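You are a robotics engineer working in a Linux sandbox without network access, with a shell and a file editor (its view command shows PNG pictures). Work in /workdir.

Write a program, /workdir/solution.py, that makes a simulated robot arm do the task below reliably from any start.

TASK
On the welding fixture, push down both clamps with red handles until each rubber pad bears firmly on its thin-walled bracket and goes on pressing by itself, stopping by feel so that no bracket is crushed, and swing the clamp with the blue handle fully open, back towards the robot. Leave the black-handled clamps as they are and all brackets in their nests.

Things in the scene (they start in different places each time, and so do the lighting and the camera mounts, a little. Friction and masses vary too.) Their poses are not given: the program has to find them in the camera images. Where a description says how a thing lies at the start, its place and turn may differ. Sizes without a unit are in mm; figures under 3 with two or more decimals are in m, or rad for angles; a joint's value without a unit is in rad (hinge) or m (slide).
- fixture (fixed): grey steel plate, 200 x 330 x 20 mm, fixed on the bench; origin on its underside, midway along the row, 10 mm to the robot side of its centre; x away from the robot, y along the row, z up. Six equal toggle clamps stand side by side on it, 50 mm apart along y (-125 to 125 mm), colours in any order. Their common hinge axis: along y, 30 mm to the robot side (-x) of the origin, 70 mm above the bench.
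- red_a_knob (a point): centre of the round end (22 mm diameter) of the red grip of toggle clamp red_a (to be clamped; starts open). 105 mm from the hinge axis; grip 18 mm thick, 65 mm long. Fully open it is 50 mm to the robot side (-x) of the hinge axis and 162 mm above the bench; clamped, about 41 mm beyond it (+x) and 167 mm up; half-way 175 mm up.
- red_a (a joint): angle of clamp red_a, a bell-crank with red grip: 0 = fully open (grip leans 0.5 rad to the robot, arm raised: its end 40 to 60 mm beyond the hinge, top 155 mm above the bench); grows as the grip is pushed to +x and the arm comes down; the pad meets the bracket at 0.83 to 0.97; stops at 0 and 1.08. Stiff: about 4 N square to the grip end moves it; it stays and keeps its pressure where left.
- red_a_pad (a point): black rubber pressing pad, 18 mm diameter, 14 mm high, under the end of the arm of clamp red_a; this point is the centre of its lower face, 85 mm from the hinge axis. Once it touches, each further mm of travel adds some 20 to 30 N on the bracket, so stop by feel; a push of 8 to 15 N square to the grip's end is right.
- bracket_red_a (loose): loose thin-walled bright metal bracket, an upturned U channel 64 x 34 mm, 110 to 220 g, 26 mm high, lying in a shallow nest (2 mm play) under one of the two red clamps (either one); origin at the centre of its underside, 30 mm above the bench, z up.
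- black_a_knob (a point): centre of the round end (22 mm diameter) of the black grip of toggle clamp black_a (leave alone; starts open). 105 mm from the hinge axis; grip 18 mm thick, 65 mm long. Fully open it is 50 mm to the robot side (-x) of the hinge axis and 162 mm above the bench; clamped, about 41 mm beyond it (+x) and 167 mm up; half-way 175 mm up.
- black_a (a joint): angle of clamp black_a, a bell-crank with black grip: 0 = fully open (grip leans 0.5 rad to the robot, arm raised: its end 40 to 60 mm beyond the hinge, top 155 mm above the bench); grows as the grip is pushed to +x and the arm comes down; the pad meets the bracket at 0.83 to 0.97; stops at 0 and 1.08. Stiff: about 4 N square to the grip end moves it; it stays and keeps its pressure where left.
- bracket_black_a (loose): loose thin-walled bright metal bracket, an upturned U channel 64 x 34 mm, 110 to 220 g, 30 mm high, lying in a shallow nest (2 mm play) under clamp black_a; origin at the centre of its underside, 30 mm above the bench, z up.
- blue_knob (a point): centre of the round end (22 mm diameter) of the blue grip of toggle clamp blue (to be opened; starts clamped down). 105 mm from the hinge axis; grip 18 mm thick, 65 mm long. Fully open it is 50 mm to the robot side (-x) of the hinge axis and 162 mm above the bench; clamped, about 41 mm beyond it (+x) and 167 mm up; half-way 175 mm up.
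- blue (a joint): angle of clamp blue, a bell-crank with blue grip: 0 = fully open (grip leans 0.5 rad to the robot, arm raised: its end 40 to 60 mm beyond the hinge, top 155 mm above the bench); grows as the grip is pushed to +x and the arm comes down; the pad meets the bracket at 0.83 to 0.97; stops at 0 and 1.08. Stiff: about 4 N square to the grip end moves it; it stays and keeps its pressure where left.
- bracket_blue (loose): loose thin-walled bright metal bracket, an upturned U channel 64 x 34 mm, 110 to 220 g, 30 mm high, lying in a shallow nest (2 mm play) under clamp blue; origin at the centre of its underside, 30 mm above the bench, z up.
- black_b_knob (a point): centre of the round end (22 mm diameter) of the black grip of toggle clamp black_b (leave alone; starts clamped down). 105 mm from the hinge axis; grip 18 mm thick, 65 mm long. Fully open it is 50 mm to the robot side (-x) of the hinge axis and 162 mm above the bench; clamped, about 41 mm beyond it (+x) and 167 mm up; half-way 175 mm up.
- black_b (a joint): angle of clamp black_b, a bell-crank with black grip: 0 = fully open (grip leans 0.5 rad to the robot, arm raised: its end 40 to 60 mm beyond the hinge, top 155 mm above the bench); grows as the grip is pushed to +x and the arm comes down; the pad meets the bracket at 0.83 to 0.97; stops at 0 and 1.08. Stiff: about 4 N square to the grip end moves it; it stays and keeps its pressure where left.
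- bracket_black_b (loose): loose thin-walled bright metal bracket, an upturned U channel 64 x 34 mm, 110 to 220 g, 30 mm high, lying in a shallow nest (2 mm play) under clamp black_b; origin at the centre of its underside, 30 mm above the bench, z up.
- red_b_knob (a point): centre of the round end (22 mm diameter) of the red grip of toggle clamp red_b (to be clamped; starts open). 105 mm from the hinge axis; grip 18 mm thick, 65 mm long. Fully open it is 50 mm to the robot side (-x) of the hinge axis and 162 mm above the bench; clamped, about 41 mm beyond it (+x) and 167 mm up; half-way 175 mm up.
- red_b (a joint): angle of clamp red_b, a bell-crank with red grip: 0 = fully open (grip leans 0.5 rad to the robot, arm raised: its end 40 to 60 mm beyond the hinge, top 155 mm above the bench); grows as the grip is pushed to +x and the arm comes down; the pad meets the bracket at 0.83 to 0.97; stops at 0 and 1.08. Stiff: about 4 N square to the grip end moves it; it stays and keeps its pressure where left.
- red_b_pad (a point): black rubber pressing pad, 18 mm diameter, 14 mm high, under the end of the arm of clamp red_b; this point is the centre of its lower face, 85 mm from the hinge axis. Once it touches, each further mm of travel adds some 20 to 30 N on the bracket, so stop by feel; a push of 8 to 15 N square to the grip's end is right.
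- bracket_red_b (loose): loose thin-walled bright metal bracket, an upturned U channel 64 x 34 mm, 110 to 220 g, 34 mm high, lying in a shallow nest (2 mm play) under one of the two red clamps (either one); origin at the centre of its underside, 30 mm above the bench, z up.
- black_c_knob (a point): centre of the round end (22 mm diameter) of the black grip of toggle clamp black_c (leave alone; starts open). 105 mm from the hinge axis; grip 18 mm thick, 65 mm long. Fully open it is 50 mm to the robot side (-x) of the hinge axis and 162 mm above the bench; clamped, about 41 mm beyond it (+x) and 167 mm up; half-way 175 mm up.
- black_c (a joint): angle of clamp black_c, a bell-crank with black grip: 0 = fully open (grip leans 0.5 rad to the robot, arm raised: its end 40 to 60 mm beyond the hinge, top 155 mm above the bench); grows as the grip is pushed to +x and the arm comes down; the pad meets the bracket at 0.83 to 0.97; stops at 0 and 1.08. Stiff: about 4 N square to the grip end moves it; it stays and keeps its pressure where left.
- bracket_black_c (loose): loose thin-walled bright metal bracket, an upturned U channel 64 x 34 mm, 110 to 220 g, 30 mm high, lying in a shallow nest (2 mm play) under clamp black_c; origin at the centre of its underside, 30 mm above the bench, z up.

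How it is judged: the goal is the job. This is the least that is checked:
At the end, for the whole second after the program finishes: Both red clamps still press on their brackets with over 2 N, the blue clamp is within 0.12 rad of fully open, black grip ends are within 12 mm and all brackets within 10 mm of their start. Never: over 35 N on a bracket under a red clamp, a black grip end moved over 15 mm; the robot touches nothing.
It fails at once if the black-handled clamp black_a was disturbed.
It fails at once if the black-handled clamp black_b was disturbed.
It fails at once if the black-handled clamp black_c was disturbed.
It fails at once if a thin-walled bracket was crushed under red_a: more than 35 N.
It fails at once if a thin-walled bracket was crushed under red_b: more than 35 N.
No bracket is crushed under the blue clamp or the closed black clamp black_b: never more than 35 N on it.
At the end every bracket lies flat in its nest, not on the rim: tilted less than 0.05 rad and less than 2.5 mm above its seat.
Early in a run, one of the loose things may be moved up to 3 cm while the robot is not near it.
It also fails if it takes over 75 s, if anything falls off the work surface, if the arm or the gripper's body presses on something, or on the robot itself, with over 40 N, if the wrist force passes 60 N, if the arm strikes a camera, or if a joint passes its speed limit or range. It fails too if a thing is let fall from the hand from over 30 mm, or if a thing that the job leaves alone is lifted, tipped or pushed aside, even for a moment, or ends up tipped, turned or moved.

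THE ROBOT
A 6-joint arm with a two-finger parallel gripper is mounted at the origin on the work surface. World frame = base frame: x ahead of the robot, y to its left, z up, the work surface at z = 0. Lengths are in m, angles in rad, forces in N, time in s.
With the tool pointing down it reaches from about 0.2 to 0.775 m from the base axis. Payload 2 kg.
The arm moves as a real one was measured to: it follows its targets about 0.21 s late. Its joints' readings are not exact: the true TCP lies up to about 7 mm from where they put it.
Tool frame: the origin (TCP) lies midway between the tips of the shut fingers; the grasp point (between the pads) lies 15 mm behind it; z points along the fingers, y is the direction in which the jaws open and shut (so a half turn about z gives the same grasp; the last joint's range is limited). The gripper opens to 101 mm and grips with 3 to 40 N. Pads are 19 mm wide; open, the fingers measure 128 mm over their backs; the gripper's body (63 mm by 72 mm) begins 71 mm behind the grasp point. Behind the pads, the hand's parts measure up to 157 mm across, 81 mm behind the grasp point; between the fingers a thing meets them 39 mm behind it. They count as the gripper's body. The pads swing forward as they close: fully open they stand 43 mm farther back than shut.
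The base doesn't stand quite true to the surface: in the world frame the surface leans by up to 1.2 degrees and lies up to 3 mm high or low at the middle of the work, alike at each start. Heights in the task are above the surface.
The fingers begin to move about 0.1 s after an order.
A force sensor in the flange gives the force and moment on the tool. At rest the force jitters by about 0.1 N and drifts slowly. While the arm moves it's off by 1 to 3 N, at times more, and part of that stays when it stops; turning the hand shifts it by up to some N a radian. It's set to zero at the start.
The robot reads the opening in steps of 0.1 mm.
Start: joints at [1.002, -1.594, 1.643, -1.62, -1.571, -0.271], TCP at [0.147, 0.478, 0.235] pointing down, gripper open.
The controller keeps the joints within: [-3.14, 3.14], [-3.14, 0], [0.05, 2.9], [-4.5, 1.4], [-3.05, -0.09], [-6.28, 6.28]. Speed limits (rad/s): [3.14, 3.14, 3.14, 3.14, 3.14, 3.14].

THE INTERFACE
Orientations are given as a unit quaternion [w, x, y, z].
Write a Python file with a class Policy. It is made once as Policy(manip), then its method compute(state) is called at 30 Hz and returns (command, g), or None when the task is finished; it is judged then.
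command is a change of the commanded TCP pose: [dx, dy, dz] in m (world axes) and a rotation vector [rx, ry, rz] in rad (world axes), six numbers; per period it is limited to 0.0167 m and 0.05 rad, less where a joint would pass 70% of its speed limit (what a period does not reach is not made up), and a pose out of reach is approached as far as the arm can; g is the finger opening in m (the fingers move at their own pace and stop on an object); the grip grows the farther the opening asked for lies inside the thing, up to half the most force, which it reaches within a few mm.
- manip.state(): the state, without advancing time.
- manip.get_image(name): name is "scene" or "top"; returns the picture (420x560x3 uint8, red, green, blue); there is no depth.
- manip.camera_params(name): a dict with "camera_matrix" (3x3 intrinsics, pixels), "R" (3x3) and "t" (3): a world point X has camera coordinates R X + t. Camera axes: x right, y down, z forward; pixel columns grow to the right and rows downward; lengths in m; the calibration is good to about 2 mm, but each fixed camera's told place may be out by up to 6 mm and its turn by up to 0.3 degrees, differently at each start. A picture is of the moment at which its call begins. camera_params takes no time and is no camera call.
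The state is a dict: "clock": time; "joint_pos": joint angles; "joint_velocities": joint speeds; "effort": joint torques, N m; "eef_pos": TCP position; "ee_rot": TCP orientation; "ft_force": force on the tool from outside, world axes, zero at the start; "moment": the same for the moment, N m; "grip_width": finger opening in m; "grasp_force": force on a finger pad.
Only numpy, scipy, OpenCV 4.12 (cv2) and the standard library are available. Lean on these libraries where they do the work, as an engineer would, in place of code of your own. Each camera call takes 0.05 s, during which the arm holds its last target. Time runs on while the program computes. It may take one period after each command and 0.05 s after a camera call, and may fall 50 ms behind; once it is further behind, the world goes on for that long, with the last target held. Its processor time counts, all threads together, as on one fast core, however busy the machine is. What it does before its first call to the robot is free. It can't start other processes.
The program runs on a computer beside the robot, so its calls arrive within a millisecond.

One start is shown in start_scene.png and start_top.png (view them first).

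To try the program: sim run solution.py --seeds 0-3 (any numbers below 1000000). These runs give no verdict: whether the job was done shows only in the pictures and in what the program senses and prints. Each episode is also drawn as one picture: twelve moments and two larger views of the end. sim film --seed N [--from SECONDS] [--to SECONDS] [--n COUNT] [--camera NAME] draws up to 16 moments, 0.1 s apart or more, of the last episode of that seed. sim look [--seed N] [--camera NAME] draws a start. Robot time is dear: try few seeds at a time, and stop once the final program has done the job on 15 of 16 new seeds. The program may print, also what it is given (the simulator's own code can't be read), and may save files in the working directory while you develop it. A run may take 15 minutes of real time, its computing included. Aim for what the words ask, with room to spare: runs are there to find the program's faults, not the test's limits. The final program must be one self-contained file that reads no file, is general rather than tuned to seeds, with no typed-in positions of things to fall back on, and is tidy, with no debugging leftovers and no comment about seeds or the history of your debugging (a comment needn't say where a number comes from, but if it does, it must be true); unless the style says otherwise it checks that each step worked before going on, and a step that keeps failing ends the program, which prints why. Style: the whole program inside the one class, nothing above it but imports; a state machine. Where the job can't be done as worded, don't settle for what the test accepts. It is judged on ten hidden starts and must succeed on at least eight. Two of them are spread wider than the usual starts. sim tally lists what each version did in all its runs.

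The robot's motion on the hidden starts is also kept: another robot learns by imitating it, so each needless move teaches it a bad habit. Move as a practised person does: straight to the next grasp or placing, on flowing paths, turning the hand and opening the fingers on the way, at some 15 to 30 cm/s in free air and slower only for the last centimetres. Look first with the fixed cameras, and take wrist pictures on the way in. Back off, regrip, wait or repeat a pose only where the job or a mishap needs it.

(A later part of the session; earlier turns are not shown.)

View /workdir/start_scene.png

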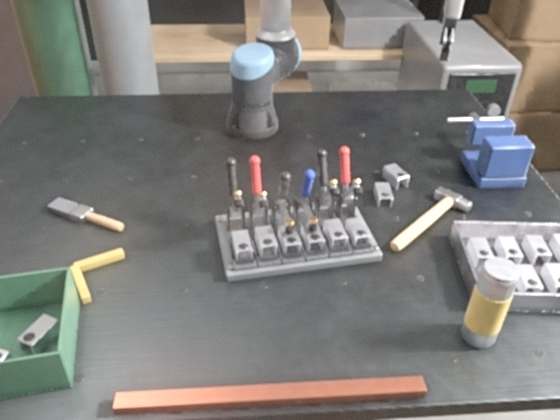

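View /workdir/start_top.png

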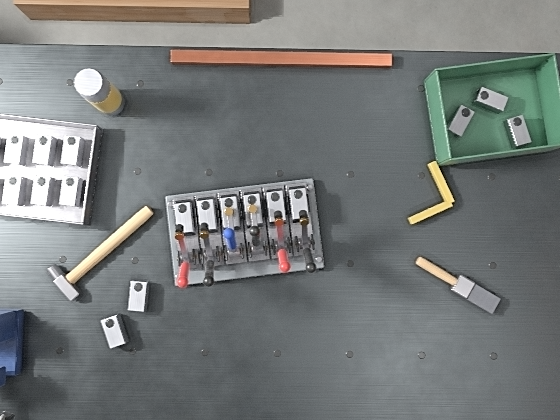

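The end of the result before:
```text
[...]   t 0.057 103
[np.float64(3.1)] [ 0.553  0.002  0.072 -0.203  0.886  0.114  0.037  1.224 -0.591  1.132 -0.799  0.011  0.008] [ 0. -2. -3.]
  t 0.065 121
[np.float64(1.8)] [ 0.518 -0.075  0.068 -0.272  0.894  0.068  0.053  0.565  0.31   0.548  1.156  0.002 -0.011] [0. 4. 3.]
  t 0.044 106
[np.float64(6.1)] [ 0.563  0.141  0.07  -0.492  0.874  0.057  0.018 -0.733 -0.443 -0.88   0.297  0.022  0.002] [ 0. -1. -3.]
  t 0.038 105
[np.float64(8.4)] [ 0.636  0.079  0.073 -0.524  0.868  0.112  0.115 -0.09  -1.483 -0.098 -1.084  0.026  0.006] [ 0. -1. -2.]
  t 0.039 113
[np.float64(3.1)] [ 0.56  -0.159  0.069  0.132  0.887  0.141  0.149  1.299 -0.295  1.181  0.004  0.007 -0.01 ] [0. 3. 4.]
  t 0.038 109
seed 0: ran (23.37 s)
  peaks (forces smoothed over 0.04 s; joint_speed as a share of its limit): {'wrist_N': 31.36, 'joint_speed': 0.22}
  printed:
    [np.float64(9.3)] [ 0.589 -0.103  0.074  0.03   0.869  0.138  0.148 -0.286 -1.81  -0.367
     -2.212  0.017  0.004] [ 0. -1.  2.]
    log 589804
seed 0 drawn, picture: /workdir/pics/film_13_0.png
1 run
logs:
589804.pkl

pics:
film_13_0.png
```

```bash
cd /workdir; python3 -c "import matplotlib" ; cat > plot.py <<'E'
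import pickle,sys,numpy as np,cv2
np.set_printoptions(suppress=True,linewidth=200,precision=1)
d=pickle.load(open(f'logs/{sys.argv[1]}.pkl','rb')); L=d['log']
step=int(sys.argv[2]) if len(sys.argv)>2 else 3
for i,l in enumerate(L):
    if l['clamp'] is None or i%step: continue
    a=l['ahead']; B=np.array([a,np.cross([0,0,1],a),[0,0,1]]); h=l['clamp']['hinge']
    print('%5.2f %-6s'%(l['clock'],l['ph']),B@(l['cmd']-h)*1e3,B@(l['eef_pos']-h)*1e3,B@l['ft_force'],B@l['moment']*10,'%.1f %.1f'%(l['grip_width']*1e3,l['grasp_force']))
ims=[]
for p in d['pics']:
    ims.append(np.vstack([cv2.resize(p['scene'][60:300,160:360,::-1],None,fx=2.5,fy=2.5,interpolation=cv2.INTER_CUBIC),cv2.resize(p['top'][100:340,190:390,::-1],None,fx=2.5,fy=2.5,interpolation=cv2.INTER_CUBIC)]))
cv2.imwrite('z.png',np.hstack(ims))
E
python3 plot.py 589804
```

View /workdir/pics/film_13_0.png

View /workdir/z.png

```text
 0.00 look   [-424.4  494.3  160.4] [-424.4  494.3  160.4] [0. 0. 0.] [-0. -0.  0.] 100.8 0.0
 0.20 swing  [-422.7  491.9  160.3] [-424.4  494.3  160.4] [-0.3  0.  -0.3] [ 0.  -0.   0.1] 100.8 0.0
 0.30 swing  [-417.6  484.7  159.9] [-424.   493.8  160.4] [-0.5 -0.   0. ] [0.4 0.4 0.2] 94.6 0.0
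 0.40 swing  [-409.   472.7  159.3] [-422.1  491.1  160.2] [-0.6  0.5  0.3] [0.6 0.4 0.1] 84.8 0.0
 0.50 swing  [-397.1  455.9  158.5] [-417.6  484.9  159.9] [-0.4  0.6  0.1] [ 0.6  0.6 -0.1] 71.8 0.0
 0.60 swing  [-381.9  434.5  157.4] [-409.9  474.3  159.5] [-0.7  0.5 -0. ] [ 0.9  0.6 -0.1] 56.0 0.0
 0.70 swing  [-365.8  411.9  156.3] [-398.9  459.2  158.8] [-0.6  0.5 -0.3] [0.8 0.3 0.1] 38.8 0.0
 0.80 swing  [-349.7  389.3  155.1] [-385.1  440.3  157.9] [ 0.1  0.5 -0.6] [ 0.2  0.1 -0.2] 26.0 0.0
 0.90 swing  [-333.6  366.7  154. ] [-369.8  419.4  156.9] [ 0.6 -0.3 -0.3] [ 0.1 -0.2 -0.1] 13.2 0.0
 1.00 swing  [-317.5  344.1  152.8] [-354.   397.4  155.8] [ 1.4 -0.1 -0.7] [ 0.1 -0.3 -0.1] 6.1 0.0
 1.10 swing  [-301.4  321.5  151.7] [-338.1  375.1  154.6] [ 1.9 -0.5 -0.4] [-0.  -0.7 -0.1] 6.0 0.0
 1.20 swing  [-285.4  298.9  150.6] [-322.   352.7  153.5] [ 3.1 -0.1 -0.5] [-0.2 -0.8 -0.4] 6.0 0.0
 1.30 swing  [-269.3  276.2  149.4] [-306.   330.2  152.3] [ 1.9 -1.1 -0.3] [-0.3 -0.8 -0.1] 6.0 0.0
 1.40 swing  [-253.2  253.6  148.3] [-289.9  307.7  151.1] [ 3.2 -0.3 -0.5] [-0.2 -1.1 -0.1] 6.0 0.0
 1.50 swing  [-237.1  231.   147.1] [-273.9  285.2  149.9] [ 3.8 -0.9 -0.2] [-0.4 -1.2 -0.3] 6.0 0.0
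 1.60 swing  [-221.   208.4  146. ] [-257.9  262.7  148.8] [ 4.1 -1.4 -0.2] [-0.8 -1.5 -0.4] 6.0 0.0
 1.70 swing  [-204.9  185.8  144.8] [-241.8  240.2  147.6] [ 4.3 -2.8 -0.2] [-0.9 -1.5 -0.2] 6.0 0.0
 1.80 swing  [-188.9  163.2  143.7] [-225.8  217.6  146.5] [ 4.3 -3.  -0.4] [-1.1 -1.6 -0.5] 6.0 0.0
 1.90 swing  [-172.8  140.6  142.6] [-209.8  195.1  145.3] [ 5.4 -4.  -0.1] [-1.1 -1.8 -0.3] 6.0 0.0
 2.00 swing  [-156.7  118.   141.4] [-193.7  172.5  144.2] [ 5.1 -4.3 -0.1] [-1.3 -1.8 -0.5] 6.0 0.0
 2.10 swing  [-140.6   95.4  140.3] [-177.7  150.   143.1] [ 5.1 -4.6  0.4] [-1.6 -1.8 -0.3] 6.0 0.0
 2.20 swing  [-124.5   72.8  139.1] [-161.6  127.4  142. ] [ 4.4 -5.  -0.1] [-1.4 -1.8 -0.6] 6.0 0.0
 2.30 swing  [-108.4   50.2  138. ] [-145.6  104.8  140.9] [ 5.5 -4.6  0.3] [-1.6 -1.8 -0.6] 6.0 0.0
 2.40 swing  [-93.5  29.2 136.9] [-129.6   82.1  139.9] [ 5.7 -5.7 -0.7] [-1.8 -2.1 -0.8] 6.0 0.0
 2.50 swing  [-81.9  12.9 135.9] [-113.7   59.8  138.8] [ 5.6 -6.2 -0.4] [-2.3 -2.3 -0.7] 6.0 0.0
 2.60 swing  [-74.8   2.9 128.9] [-99.3  39.1 137.7] [ 5.7 -7.1 -0.2] [-2.8 -2.4 -0.7] 6.0 0.0
 2.70 swing  [-72.7   0.  113.5] [-87.4  22.1 135.3] [ 6.1 -6.5 -0.2] [-3.2 -2.6 -0.8] 6.0 0.0
 2.80 swing  [-72.7   0.   99.2] [-79.4  10.4 128.3] [ 6.8 -7.3  0.1] [-3.2 -2.7 -0.7] 6.0 0.0
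 2.90 swing  [-72.7  -0.   90.9] [-75.4   4.3 116.7] [ 6.6 -7.2  0.3] [-2.7 -2.5 -0.7] 6.0 0.0
 3.00 swing  [-67.1  -0.   87.3] [-73.7   1.7 104.9] [ 5.7 -7.5 -0.2] [-2.6 -2.1 -0.8] 6.0 0.0
 3.10 swing  [-57.8  -0.   86.6] [-72.    0.7  96.1] [ 5.7 -6.2 -0.2] [-2.2 -1.3 -0.7] 6.0 0.0
 3.20 swing  [-51.4  -0.   88.4] [-67.    0.3  90.9] [ 5.3 -6.9 -0.3] [-2.1 -2.  -0.7] 6.0 0.0
 3.30 swing  [-44.7  -0.   90.2] [-60.5   0.1  88.8] [ 5.6 -6.7 -0.7] [-2.  -2.  -0.8] 6.0 0.0
 3.40 swing  [-37.9   0.   91.6] [-54.1   0.   88.9] [-1.1 -6.4  2.7] [-1.3 18.1 -0.6] 6.0 3.2
 3.50 swing  [-31.    0.   92.5] [-47.5  -0.   90.7] [-7.  -4.2 19.7] [ 4.6 38.5 -0.4] 6.1 8.1
 3.60 swing  [-24.1  -0.   92.9] [-40.6   0.1  91.7] [-1.7 -4.5  7.4] [ 4.8 20.4 -0.1] 6.1 3.8
 3.70 swing  [-17.1   0.   92.9] [-33.8   0.2  92.4] [-0.2 -4.6  6.1] [ 4.6 16.6 -0.3] 6.1 3.0
 3.80 swing  [-10.2  -0.   92.5] [-26.8   0.2  92.9] [ 0.6 -5.   5.5] [ 4.3 14.4 -0.4] 6.1 2.7
 3.90 swing  [-3.3 -0.  91.6] [-19.9   0.2  93. ] [ 1.1 -5.1  4.3] [ 3.9 12.9 -0.4] 6.1 2.5
 4.00 swing  [ 0.4 -0.  90.9] [-13.    0.2  92.7] [ 0.9 -4.5  4.2] [ 3.3 11.4 -0.4] 6.1 2.2
 4.10 feel   [ 1.1 -0.  90.7] [-6.7  0.1 92. ] [ 2.2 -5.4  3.7] [ 2.8  9.8 -0.5] 6.1 2.0
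 4.20 feel   [ 1.9 -0.  90.6] [-2.7  0.1 91.5] [ 2.4 -5.3  3.7] [ 2.3  8.9 -0.4] 6.1 1.9
 4.30 feel   [ 2.7 -0.  90.4] [-0.4  0.1 91. ] [ 2.6 -5.5  3.2] [ 1.7  8.7 -0.7] 6.1 1.8
 4.40 feel   [ 3.5 -0.  90.2] [ 1.   0.1 90.8] [ 1.9 -5.4  3.1] [ 1.5  8.8 -0.5] 6.1 1.8
 4.50 feel   [ 4.3 -0.  90. ] [ 2.1  0.1 90.6] [ 2.5 -5.6  3.2] [ 1.6  8.7 -0.5] 6.1 1.8
 4.60 feel   [ 5.  -0.  89.8] [ 2.9  0.1 90.4] [ 2.4 -5.4  3.2] [ 1.6  8.7 -0.4] 6.1 1.7
 4.70 feel   [ 5.8 -0.  89.6] [ 3.8  0.1 90.3] [ 2.1 -5.4  3.3] [ 1.6  8.6 -0.5] 6.1 1.7
 4.80 feel   [ 6.6 -0.  89.4] [ 4.6  0.1 90.1] [ 2.3 -5.5  3. ] [ 1.6  8.6 -0.5] 6.1 1.7
 4.90 feel   [ 7.4 -0.  89.2] [ 5.3  0.1 89.9] [ 2.4 -5.5  3. ] [ 1.8  8.4 -0.6] 6.1 1.7
 5.00 feel   [ 8.1 -0.  89. ] [ 6.1  0.1 89.7] [ 2.2 -5.5  3. ] [ 1.5  8.5 -0.4] 6.1 1.7
 5.10 feel   [ 8.9 -0.  88.8] [ 6.9  0.1 89.4] [ 2.2 -5.6  2.9] [ 1.5  8.3 -0.5] 6.1 1.7
 5.20 feel   [ 9.7 -0.  88.6] [ 7.7  0.1 89.2] [ 2.1 -5.8  2.9] [ 1.3  8.3 -0.6] 6.1 1.7
 5.30 feel   [10.4 -0.  88.3] [ 8.4  0.1 89. ] [ 2.6 -5.5  2.9] [ 1.6  8.  -0.5] 6.1 1.7
 5.40 feel   [11.2 -0.  88.1] [ 9.2  0.1 88.8] [ 2.3 -5.3  2.8] [ 1.4  8.1 -0.4] 6.1 1.7
 5.50 feel   [12.  -0.  87.9] [10.   0.1 88.6] [ 2.3 -5.7  2.8] [ 1.4  8.1 -0.5] 6.1 1.6
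 5.60 feel   [12.7  0.  87.6] [10.7  0.1 88.3] [ 2.3 -5.7  3. ] [ 1.5  8.  -0.5] 6.1 1.6
 5.70 feel   [13.5 -0.  87.4] [11.5  0.1 88.1] [ 2.4 -5.6  2.9] [ 1.3  7.9 -0.5] 6.1 1.6
 5.80 feel   [14.2 -0.  87.1] [12.3  0.1 87.8] [ 2.6 -5.5  2.8] [ 1.4  7.8 -0.6] 6.1 1.6
 5.90 feel   [15.  -0.  86.8] [13.   0.1 87.6] [ 2.7 -5.7  3.1] [ 1.3  7.7 -0.6] 6.1 1.6
 6.00 feel   [15.7 -0.  86.5] [13.8  0.1 87.3] [ 3.  -5.4  3.1] [ 1.3  7.6 -0.5] 6.1 1.6
 6.10 feel   [16.5 -0.  86.3] [14.5  0.1 87. ] [ 2.7 -5.1  2.9] [ 1.5  7.7 -0.6] 6.1 1.6
 6.20 feel   [17.2  0.  86. ] [15.3  0.1 86.8] [ 2.9 -5.4  2.9] [ 1.3  7.5 -0.7] 6.1 1.6
 6.30 feel   [18.  -0.  85.7] [16.   0.1 86.5] [ 2.6 -5.6  2.8] [ 1.4  7.5 -0.5] 6.1 1.6
 6.40 feel   [18.7 -0.  85.4] [16.8  0.1 86.2] [ 2.8 -5.6  2.8] [ 1.2  7.4 -0.6] 6.1 1.6
 6.50 feel   [19.5 -0.  85.1] [17.5  0.1 85.9] [ 2.7 -5.4  2.9] [ 1.4  7.5 -0.7] 6.1 1.6
 6.60 feel   [20.2 -0.  84.8] [18.3  0.1 85.6] [ 2.7 -5.7  3. ] [ 1.3  7.4 -0.5] 6.1 1.5
 6.70 feel   [20.9 -0.  84.5] [19.   0.1 85.3] [ 2.9 -5.3  2.9] [ 1.3  7.3 -0.6] 6.1 1.5
 6.80 feel   [21.7 -0.  84.2] [19.8  0.1 85. ] [ 2.5 -5.3  2.9] [ 1.3  7.4 -0.4] 6.1 1.5
 6.90 feel   [22.4 -0.  83.8] [20.5  0.1 84.7] [ 2.4 -5.5  3.3] [ 1.1  7.4 -0.5] 6.1 1.5
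 7.00 feel   [23.1 -0.  83.5] [21.2  0.1 84.4] [ 2.5 -5.2  2.8] [ 1.2  7.3 -0.5] 6.1 1.5
 7.10 feel   [23.9 -0.  83.2] [22.   0.1 84.1] [ 2.6 -5.2  2.9] [ 1.5  7.4 -0.5] 6.1 1.5
 7.20 feel   [24.6 -0.  82.8] [22.7  0.1 83.8] [ 2.8 -5.2  2.9] [ 1.2  6.9 -0.6] 6.1 1.5
 7.30 feel   [25.3 -0.  82.5] [23.4  0.1 83.4] [ 3.  -5.6  2.7] [ 1.1  6.7 -0.6] 6.1 1.5
 7.40 feel   [26.  -0.  82.1] [24.2  0.1 83.1] [ 3.  -5.7  3.1] [ 1.2  6.8 -0.6] 6.1 1.5
 7.50 feel   [26.7 -0.  81.8] [24.9  0.1 82.8] [ 3.2 -5.8  3.1] [ 1.3  6.6 -0.8] 6.1 1.6
 7.60 feel   [27.5 -0.  81.4] [25.6  0.1 82.4] [ 3.3 -5.5  3. ] [ 1.2  6.5 -0.6] 6.1 1.6
 7.70 feel   [28.2 -0.  81. ] [26.4  0.1 82.1] [ 3.3 -5.4  3.2] [ 1.2  6.4 -0.5] 6.1 1.6
 7.80 feel   [28.9 -0.  80.7] [27.1  0.1 81.7] [ 3.6 -5.1  3.3] [ 1.4  6.  -0.5] 6.1 1.6
 7.90 feel   [29.6  0.  80.3] [27.8  0.1 81.4] [ 3.4 -5.2  3.6] [ 1.4  5.7 -0.5] 6.1 1.7
 8.00 feel   [30.3 -0.  79.9] [28.6  0.1 81.1] [ 3.3 -5.5  3.9] [ 1.3  5.7 -0.7] 6.1 1.7
 8.10 feel   [31.  -0.  79.5] [29.2  0.1 80.7] [ 1.  -4.8  7. ] [ 2.5 14.2 -0.4] 6.1 3.3
 8.20 hold   [31.2 -0.  79.4] [29.6  0.1 80.6] [-5.5 -4.7 12.8] [ 4.2 34.4 -0.3] 6.1 6.6
 8.40 hold   [31.2 -0.  79.4] [29.9  0.2 80.4] [-13.6  -4.4  19.6] [ 5.8 59.5 -0.3] 6.1 10.8
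 8.50 hold   [31.2 -0.  79.4] [30.   0.2 80.4] [-14.5  -4.1  20.3] [ 5.9 62.9 -0. ] 6.1 11.3
 8.60 hold   [31.2 -0.  79.4] [30.   0.2 80.4] [-15.1  -4.2  20.8] [ 6.2 64.4 -0.1] 6.1 11.5
 8.70 hold   [31.2 -0.  79.4] [30.   0.2 80.4] [-15.1  -4.1  20.8] [ 6.1 65.1 -0.1] 6.1 11.6
 8.80 hold   [31.2 -0.  79.4] [30.   0.2 80.4] [-15.3  -4.2  20.9] [ 6.3 65.2 -0.2] 6.1 11.7
 8.90 hold   [31.2 -0.  79.4] [30.   0.2 80.4] [-15.5  -4.1  20.8] [ 6.3 65.2 -0.1] 6.1 11.7
 9.00 hold   [31.2 -0.  79.4] [30.   0.2 80.4] [-15.4  -4.1  20.8] [ 6.2 65.3 -0.1] 6.1 11.7
 9.10 hold   [31.2 -0.  79.4] [30.   0.2 80.4] [-15.4  -4.   20.9] [ 6.4 65.2 -0.1] 6.1 11.7
 9.20 swing  [ 29.9 100.   79.9] [ 30.  100.2  80.7] [-15.4  -4.2  20.8] [ 6.3 65.4 -0.2] 6.1 11.7
 9.30 swing  [ 25.2 100.   84.7] [ 29.9 100.1  80.8] [-12.2  -4.5  19. ] [ 5.1 55.6 -0.2] 6.1 10.1
 9.40 swing  [ 23.2 100.   97.3] [ 28.9 100.1  81.4] [ 5.3 -6.3  0.6] [-1.  -0.4 -0.6] 6.0 0.6
 9.50 swing  [ 23.2 100.  114.4] [ 26.4 100.   85.7] [ 5.7 -6.5 -1.3] [-2.1 -1.9 -0.7] 6.0 0.0
 9.60 swing  [ 23.2 100.  126.7] [ 24.7 100.   96. ] [ 6.5 -7.2 -0. ] [-2.1 -2.  -0.6] 6.0 0.0
 9.70 swing  [ 25.3  96.  133.6] [ 24.1  99.9 109.2] [ 6.1 -6.6 -0.4] [-2.3 -2.  -0.6] 6.0 0.0
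 9.80 swing  [ 31.5  83.8 135.8] [ 24.2  99.2 120.8] [ 5.8 -5.9  0.2] [-1.3 -1.7 -0.7] 6.0 0.0
 9.90 swing  [ 40.5  66.1 135.8] [ 26.3  94.8 128.8] [ 5.  -5.5  0.1] [-1.1 -1.4 -0.7] 6.0 0.0
10.00 swing  [ 52.1  43.4 135.8] [ 31.4  84.8 133. ] [ 5.4 -5.2 -0.4] [-1.1 -1.4 -0.7] 6.0 0.0
10.10 swing  [ 62.6  23.  135.8] [ 39.4  69.5 134.8] [ 6.1 -5.9  0.3] [-1.1 -1.7 -0.8] 6.0 0.0
10.20 swing  [ 70.2   8.1 133.6] [ 49.3  50.4 135.6] [ 5.4 -6.  -0.7] [-2.2 -1.9 -0.7] 6.0 0.0
10.30 swing  [ 74.    0.8 123.2] [ 58.8  31.7 135.5] [ 6.2 -7.1  0.7] [-2.5 -2.7 -0.8] 6.0 0.0
10.40 swing  [ 74.3   0.  106.5] [ 66.4  16.5 132.3] [ 6.  -6.6  0.9] [-3.2 -2.8 -0.9] 6.0 0.0
10.50 swing  [74.3  0.  94.6] [ 71.    7.3 123.3] [ 6.1 -7.2  0.9] [-2.9 -2.3 -0.7] 6.0 0.0
10.60 swing  [72.8  0.  88.3] [ 73.    2.9 111.1] [ 6.5 -7.1  0.2] [-2.5 -2.5 -0.8] 6.0 0.0
10.70 swing  [63.3  0.  86.1] [ 73.6   1.2 100.2] [ 6.8 -6.8  0.4] [-2.2 -2.6 -0.7] 6.0 0.0
10.80 swing  [55.7 -0.  86.9] [71.   0.4 92.7] [ 6.1 -7.1 -0.3] [-2.2 -3.  -0.7] 6.0 0.0
10.90 swing  [49.1 -0.  89. ] [64.9  0.2 88.9] [ 6.6 -6.7 -0.5] [-2.1 -2.4 -0.9] 6.0 0.0
11.00 swing  [42.3 -0.  90.7] [58.5  0.  88.3] [11.7 -6.5  1.9] [ -1.8 -19.8  -0.8] 6.0 2.8
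11.10 swing  [35.4 -0.  91.9] [52.8 -0.1 90.2] [14.3 -6.3  9.1] [  1.  -28.7  -0.8] 6.1 4.5
11.20 swing  [28.5 -0.  92.7] [46.3 -0.1 91.8] [13.3 -4.9  9. ] [  2.2 -26.2  -0.8] 6.1 4.3
11.30 swing  [21.5 -0.  93. ] [39.1  0.  92.7] [12.  -5.5  7.1] [  2.  -21.9  -0.9] 6.1 3.3
11.40 swing  [14.6 -0.  92.8] [32.   0.  93.3] [11.6 -5.5  5.9] [  2.2 -19.6  -0.8] 6.1 2.9
11.50 swing  [ 7.6 -0.  92.2] [25.   0.  93.6] [11.  -5.4  4.6] [  1.9 -18.   -0.8] 6.1 2.6
11.60 swing  [ 0.7  0.  91.1] [18.   0.  93.5] [10.3 -5.4  5.2] [  1.9 -16.5  -0.8] 6.1 2.4
11.70 swing  [-6.1 -0.  89.6] [11.   0.  92.9] [10.3 -5.7  4.6] [  1.7 -15.5  -0.9] 6.1 2.2
11.80 swing  [-12.7   0.   87.6] [ 4.  0. 92.] [10.3 -5.3  4.4] [  1.6 -14.7  -0.9] 6.1 2.1
11.90 swing  [-17.7   0.   85.8] [-2.8  0.  90.6] [10.4 -5.8  4. ] [  1.6 -13.9  -0.8] 6.1 2.0
12.00 feel   [-18.9  -0.   85.3] [-9.3  0.  88.8] [ 9.4 -6.   3.5] [  1.2 -12.5  -0.8] 6.1 1.8
12.10 feel   [-19.7   0.   85. ] [-14.    0.   87.3] [ 8.9 -5.7  3.5] [  1.  -11.8  -0.8] 6.1 1.7
12.20 feel   [-20.4  -0.   84.7] [-16.7   0.   86.4] [ 9.1 -5.7  3.8] [  1.1 -11.3  -0.8] 6.1 1.7
12.30 feel   [-21.2  -0.   84.4] [-18.3   0.   85.8] [ 8.6 -5.4  3.4] [  0.6 -11.2  -0.8] 6.1 1.7
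12.40 feel   [-21.9  -0.   84.1] [-19.4   0.   85.4] [ 8.5 -5.5  3.8] [  0.6 -11.2  -0.9] 6.1 1.6
12.50 feel   [-22.6   0.   83.7] [-20.3   0.   85. ] [ 9.3 -5.6  3.9] [  0.8 -11.2  -1. ] 6.1 1.6
12.60 feel   [-23.3  -0.   83.4] [-21.1   0.   84.7] [ 9.3 -5.5  3.9] [  0.8 -11.1  -0.9] 6.1 1.6
12.70 feel   [-24.1   0.   83.1] [-21.8   0.   84.3] [ 9.1 -5.7  3.7] [  0.6 -11.   -0.7] 6.1 1.6
12.80 feel   [-24.8  -0.   82.7] [-22.6   0.   84. ] [ 9.2 -5.3  3.7] [  0.9 -11.1  -0.9] 6.1 1.6
12.90 feel   [-25.5   0.   82.4] [-23.3   0.   83.7] [ 9.  -5.6  3.7] [  0.6 -10.9  -0.8] 6.1 1.6
13.00 feel   [-26.2  -0.   82. ] [-24.    0.   83.3] [ 9.1 -6.   3.7] [  0.6 -10.7  -0.8] 6.1 1.6
13.10 feel   [-26.9   0.   81.7] [-24.7   0.   83. ] [ 9.1 -5.6  3.5] [  0.6 -10.7  -0.8] 6.1 1.6
13.20 feel   [-27.7   0.   81.3] [-25.5   0.   82.6] [ 8.9 -5.7  4. ] [  0.9 -10.6  -0.8] 6.1 1.6
13.30 feel   [-28.4   0.   80.9] [-26.2   0.   82.3] [ 8.7 -6.2  3.4] [  0.6 -10.2  -0.8] 6.1 1.5
13.40 feel   [-29.1  -0.   80.6] [-26.7   0.   82. ] [10.6 -5.6  5.5] [  1.5 -17.6  -0.9] 6.1 2.8
13.50 feel   [-29.8  -0.   80.2] [-26.9   0.   82. ] [13.9 -5.1  7.1] [  2.6 -28.2  -0.6] 6.1 4.4
13.60 hold   [-29.8  -0.   80.2] [-27.2   0.   82. ] [17.2 -5.   8.6] [  3.3 -39.5  -0.8] 6.1 6.1
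13.80 hold   [-29.8  -0.   80.2] [-27.4   0.   81.9] [20.7 -5.   9.5] [  3.8 -50.6  -0.7] 6.1 7.7
13.90 hold   [-29.8  -0.   80.2] [-27.4   0.   81.9] [21.2 -4.9  9.8] [  3.7 -51.9  -0.8] 6.1 8.0
14.00 hold   [-29.8  -0.   80.2] [-27.4   0.   81.9] [21.5 -4.8  9.7] [  3.8 -52.7  -0.6] 6.1 8.1
14.10 hold   [-29.8  -0.   80.2] [-27.4   0.   81.9] [21.4 -4.7 10. ] [  4.  -52.9  -0.8] 6.1 8.1
14.20 hold   [-29.8  -0.   80.2] [-27.4   0.   81.9] [21.6 -4.7  9.7] [  3.8 -53.   -0.7] 6.1 8.1
14.30 hold   [-29.8  -0.   80.2] [-27.4   0.   81.9] [21.6 -4.7  9.8] [  4.  -53.1  -0.8] 6.1 8.1
14.40 hold   [-29.8  -0.   80.2] [-27.4   0.   81.9] [21.6 -4.8  9.7] [  3.9 -53.   -0.6] 6.1 8.1
14.50 hold   [-29.8  50.   80.4] [-27.4  50.   82.1] [21.5 -4.7  9.8] [  4.  -53.2  -0.7] 6.1 8.1
14.60 swing  [-27.   50.   81.1] [-27.4  50.   82.1] [21.5 -4.6  9.9] [  3.8 -52.9  -0.7] 6.1 8.1
14.70 swing  [-22.8  50.   88.6] [-27.2  50.1  82.1] [17.  -4.7  9. ] [  4.2 -37.9  -0.7] 6.1 5.9
14.80 swing  [-21.8  50.  103.2] [-26.4  50.1  83. ] [ 7.4 -6.3 -1.8] [-0.8 -7.3 -0.9] 6.0 0.7
14.90 swing  [-21.8  50.  119.3] [-24.5  50.1  89. ] [ 5.6 -6.8 -1.3] [-2.2 -2.3 -0.7] 6.0 0.0
15.00 swing  [-21.9  49.9 129.6] [-22.8  50.  100.6] [ 5.6 -6.8 -0.9] [-2.1 -2.3 -0.7] 6.0 0.0
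15.10 swing  [-27.4  44.6 134.8] [-22.   49.8 113.5] [ 5.9 -5.8  0.3] [-2.1 -2.4 -0.8] 6.0 0.0
15.20 swing  [-38.4  34.  136. ] [-22.9  48.7 123.9] [ 6.5 -6.4  0.2] [-1.5 -2.9 -0.8] 6.0 0.0
15.30 swing  [-53.1  19.8 136. ] [-27.7  44.  130.5] [ 6.4 -6.1 -0.1] [-1.4 -3.  -0.8] 6.0 0.0
15.40 swing  [-65.2   8.1 135.5] [-36.9  35.  133.7] [ 6.4 -6.2  0.3] [-1.6 -2.9 -0.7] 6.0 0.0
15.50 swing  [-72.1   1.5 127.9] [-48.6  23.6 135.1] [ 6.2 -6.9  0.4] [-2.2 -2.  -0.8] 6.0 0.0
15.60 swing  [-73.6  -0.  111.8] [-59.4  13.1 133.9] [ 6.  -7.2  0.8] [-2.6 -1.6 -0.7] 6.0 0.0
15.70 swing  [-73.6  -0.   98. ] [-66.8   5.9 127.1] [ 5.6 -6.7  1.1] [-2.5 -1.5 -0.6] 6.0 0.0
15.80 swing  [-73.5  -0.   90.1] [-70.6   2.3 115.4] [ 5.8 -6.5  0. ] [-2.6 -1.8 -0.7] 6.0 0.0
15.90 swing  [-66.3   0.   86.7] [-72.3   0.9 103.7] [ 6.  -6.5 -0.5] [-2.2 -1.7 -0.7] 6.0 0.0
16.00 swing  [-57.7   0.   86.2] [-71.5   0.4  95.1] [ 5.2 -6.6  0. ] [-2.2 -1.3 -0.7] 6.0 0.0
16.10 swing  [-51.3   0.   88.4] [-66.6   0.1  90.3] [ 5.9 -6.6 -0.3] [-2.1 -1.9 -0.6] 6.0 0.0
16.20 swing  [-44.6  -0.   90.2] [-60.3   0.   88.5] [ 5.6 -7.  -0.6] [-2.2 -2.1 -0.7] 6.0 0.0
16.30 swing  [-37.8  -0.   91.6] [-53.9  -0.   88.7] [-0.3 -6.8  0.2] [-1.7 16.6 -0.6] 6.0 2.6
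16.40 swing  [-30.9  -0.   92.5] [-47.5  -0.2  90.5] [-7.3 -4.1 18.9] [ 7.3 37.  -0.6] 6.1 8.4
16.50 swing  [-24.   -0.   92.9] [-40.4  -0.3  92.6] [-8.1 -2.  28.4] [12.5 41.5 -0.3] 6.2 11.1
16.60 swing  [-17.1   0.   92.9] [-33.5  -0.2  93.4] [-1.4 -4.4 10.3] [ 5.2 19.9 -0.5] 6.2 4.5
16.70 swing  [-10.2  -0.   92.5] [-26.8  -0.   93.1] [-0.  -4.6  5.7] [ 3.4 14.9 -0.4] 6.1 2.8
16.80 swing  [-3.3 -0.  91.6] [-19.9  -0.   93. ] [ 1.2 -4.9  4.9] [ 3.1 13.  -0.6] 6.1 2.5
16.90 swing  [ 0.4  0.  90.9] [-13.    0.   92.7] [ 2.2 -5.1  4.5] [ 2.8 11.5 -0.5] 6.1 2.2
17.00 feel   [ 1.1 -0.  90.7] [-6.7  0.  92. ] [ 2.1 -5.5  4. ] [ 2.5  9.7 -0.5] 6.1 2.0
17.10 feel   [ 1.9 -0.  90.6] [-2.7  0.1 91.5] [ 2.6 -5.1  3.8] [ 2.1  9.2 -0.5] 6.1 1.9
17.20 feel   [ 2.7 -0.  90.4] [-0.4  0.1 91.1] [ 2.3 -5.6  3.2] [ 1.7  8.9 -0.4] 6.1 1.8
17.30 feel   [ 3.5 -0.  90.2] [ 1.   0.1 90.8] [ 2.1 -5.7  3.2] [ 1.5  8.9 -0.5] 6.1 1.8
17.40 feel   [ 4.3 -0.  90. ] [ 2.1  0.1 90.6] [ 2.1 -5.8  3.3] [ 1.4  8.8 -0.6] 6.1 1.8
17.50 feel   [ 5.  -0.  89.8] [ 2.9  0.1 90.5] [ 2.1 -6.   3. ] [ 1.3  8.6 -0.7] 6.1 1.8
17.60 feel   [ 5.8 -0.  89.6] [ 3.8  0.1 90.3] [ 2.  -5.8  2.5] [ 1.6  8.8 -0.6] 6.1 1.7
17.70 feel   [ 6.6 -0.  89.4] [ 4.6  0.1 90.1] [ 2.  -5.5  2.8] [ 1.7  8.6 -0.6] 6.1 1.7
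17.80 feel   [ 7.4 -0.  89.2] [ 5.3  0.1 89.9] [ 2.1 -5.1  3.2] [ 1.7  8.5 -0.4] 6.1 1.7
17.90 feel   [ 8.1 -0.  89. ] [ 6.1  0.1 89.7] [ 2.3 -5.1  3. ] [ 1.7  8.4 -0.5] 6.1 1.7
18.00 feel   [ 8.9 -0.  88.8] [ 6.9  0.1 89.5] [ 2.5 -5.2  3.4] [ 1.8  8.4 -0.7] 6.1 1.7
18.10 feel   [ 9.7 -0.  88.6] [ 7.7  0.1 89.2] [ 2.6 -5.5  3.3] [ 1.7  8.3 -0.7] 6.1 1.7
18.20 feel   [10.4 -0.  88.3] [ 8.4  0.1 89. ] [ 2.4 -5.5  2.9] [ 1.7  8.2 -0.6] 6.1 1.7
18.30 feel   [11.2 -0.  88.1] [ 9.2  0.1 88.8] [ 3.  -5.7  3.1] [ 1.8  8.  -0.5] 6.1 1.7
18.40 feel   [12.   0.  87.9] [10.   0.1 88.6] [ 2.7 -5.7  3.1] [ 1.6  8.  -0.5] 6.1 1.7
18.50 feel   [12.7  0.  87.6] [10.7  0.1 88.3] [ 2.5 -5.8  3.3] [ 1.5  8.  -0.4] 6.1 1.7
18.60 feel   [13.5 -0.  87.4] [11.5  0.1 88.1] [ 2.4 -5.5  3.3] [ 1.6  7.7 -0.6] 6.1 1.6
18.70 feel   [14.2 -0.  87.1] [12.3  0.1 87.8] [ 2.7 -5.5  2.9] [ 1.5  8.  -0.6] 6.1 1.6
18.80 feel   [15.  -0.  86.8] [13.   0.1 87.6] [ 2.5 -5.3  2.8] [ 1.6  7.8 -0.6] 6.1 1.6
18.90 feel   [15.7 -0.  86.5] [13.8  0.1 87.3] [ 2.8 -5.7  2.8] [ 1.4  7.5 -0.6] 6.1 1.6
19.00 feel   [16.5 -0.  86.3] [14.5  0.1 87.1] [ 2.6 -6.   2.9] [ 1.5  7.6 -0.5] 6.1 1.6
19.10 feel   [17.2 -0.  86. ] [15.3  0.1 86.8] [ 3.  -5.6  3. ] [ 1.6  7.4 -0.6] 6.1 1.6
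19.20 feel   [18.  -0.  85.7] [16.   0.1 86.5] [ 2.7 -5.5  3. ] [ 1.6  7.7 -0.6] 6.1 1.6
19.30 feel   [18.7 -0.  85.4] [16.8  0.1 86.2] [ 2.4 -5.4  2.8] [ 1.7  7.5 -0.5] 6.1 1.6
19.40 feel   [19.5 -0.  85.1] [17.5  0.1 85.9] [ 2.4 -5.8  2.5] [ 1.4  7.4 -0.5] 6.1 1.6
19.50 feel   [20.2 -0.  84.8] [18.3  0.1 85.6] [ 2.7 -5.4  2.9] [ 1.6  7.5 -0.5] 6.1 1.6
19.60 feel   [20.9 -0.  84.5] [19.   0.1 85.3] [ 3.1 -5.2  2.9] [ 1.6  7.4 -0.7] 6.1 1.6
19.70 feel   [21.7 -0.  84.2] [19.8  0.1 85. ] [ 2.9 -5.4  2.9] [ 1.6  7.2 -0.5] 6.1 1.5
19.80 feel   [22.4 -0.  83.8] [20.5  0.1 84.7] [ 2.5 -5.1  3.5] [ 1.7  8.4 -0.6] 6.1 1.7
19.90 feel   [22.9 -0.  83.6] [21.   0.1 84.5] [-3.3 -4.4  8.3] [ 4.9 26.  -0.3] 6.1 4.5
20.10 hold   [22.9 -0.  83.6] [21.4  0.  84.4] [-11.7  -2.9  15.5] [ 9.8 53.9 -0.3] 6.1 8.8
20.20 hold   [22.9 -0.  83.6] [21.5  0.  84.4] [-12.9  -2.7  16.4] [10.5 58.2 -0.3] 6.1 9.4
20.30 hold   [22.9 -0.  83.6] [21.5  0.  84.4] [-13.6  -2.6  16.8] [10.8 59.9 -0.2] 6.1 9.7
20.40 hold   [22.9 -0.  83.6] [21.6  0.  84.4] [-13.9  -2.6  16.8] [11.  60.6 -0.2] 6.1 9.8
20.50 hold   [22.9 -0.  83.6] [21.6  0.  84.4] [-13.7  -2.5  16.8] [11.  61.  -0.1] 6.1 9.8
20.60 hold   [22.9 -0.  83.6] [21.6  0.  84.4] [-13.8  -2.6  16.9] [11.  61.  -0.2] 6.1 9.9
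20.70 hold   [22.9 -0.  83.6] [21.6  0.  84.4] [-13.9  -2.4  16.8] [11.  61.  -0.2] 6.1 9.9
20.80 hold   [22.9 -0.  83.6] [21.6  0.  84.4] [-13.8  -2.6  16.8] [10.9 61.2 -0.1] 6.1 9.9
20.90 leave  [22.6 -0.  83.6] [21.6  0.  84.4] [-13.8  -2.5  16.8] [11.  61.1 -0.2] 6.1 9.9
21.00 leave  [18.5 -0.  85.7] [21.5  0.  84.4] [-13.3  -2.7  16.6] [10.7 58.7 -0.2] 6.1 9.5
21.10 leave  [15.3 -0.  95.4] [21.   0.  84.6] [-1.2 -4.9  6.1] [ 2.8 20.7 -0.5] 6.1 3.6
21.20 leave  [ 14.9  -0.  111.4] [19.   0.1 87.1] [ 5.9 -6.5 -0.4] [-2.2 -2.2 -0.7] 6.0 0.0
21.30 leave  [ 14.9  -0.  130.6] [16.9  0.  95.1] [ 5.3 -5.8 -1.3] [-2.1 -1.7 -0.6] 6.0 0.0
21.40 leave  [ 14.9  -0.  144.7] [ 15.9  -0.  108.6] [ 6.2 -5.8 -0.9] [-2.1 -2.3 -0.6] 6.0 0.0
21.50 leave  [ 14.9  -0.  153.1] [ 15.6  -0.2 124.2] [ 6.1 -6.5 -0.5] [-2.1 -2.3 -0.8] 6.0 0.0
21.60 leave  [ 14.9  -0.  156. ] [ 15.4  -0.2 137.8] [ 6.1 -6.5  0.2] [-2.3 -2.1 -0.7] 6.0 0.0
21.70 leave  [ 14.9  -0.  156. ] [ 15.3  -0.1 147.3] [ 5.6 -6.8  0.2] [-2.2 -2.  -0.8] 6.0 0.0
21.80 leave  [ 14.9  -0.  156. ] [ 15.1  -0.1 152.3] [ 6.2 -6.3  0.1] [-2.  -2.3 -0.8] 6.0 0.0
21.90 leave  [ 14.9  -0.  156. ] [ 15.   -0.  154.5] [ 5.9 -6.6 -0. ] [-2.  -2.2 -0.7] 6.0 0.0
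Traceback (most recent call last):
  File "<string>", line 1, in <module>
    import matplotlib
ModuleNotFoundError: No module named 'matplotlib'
```

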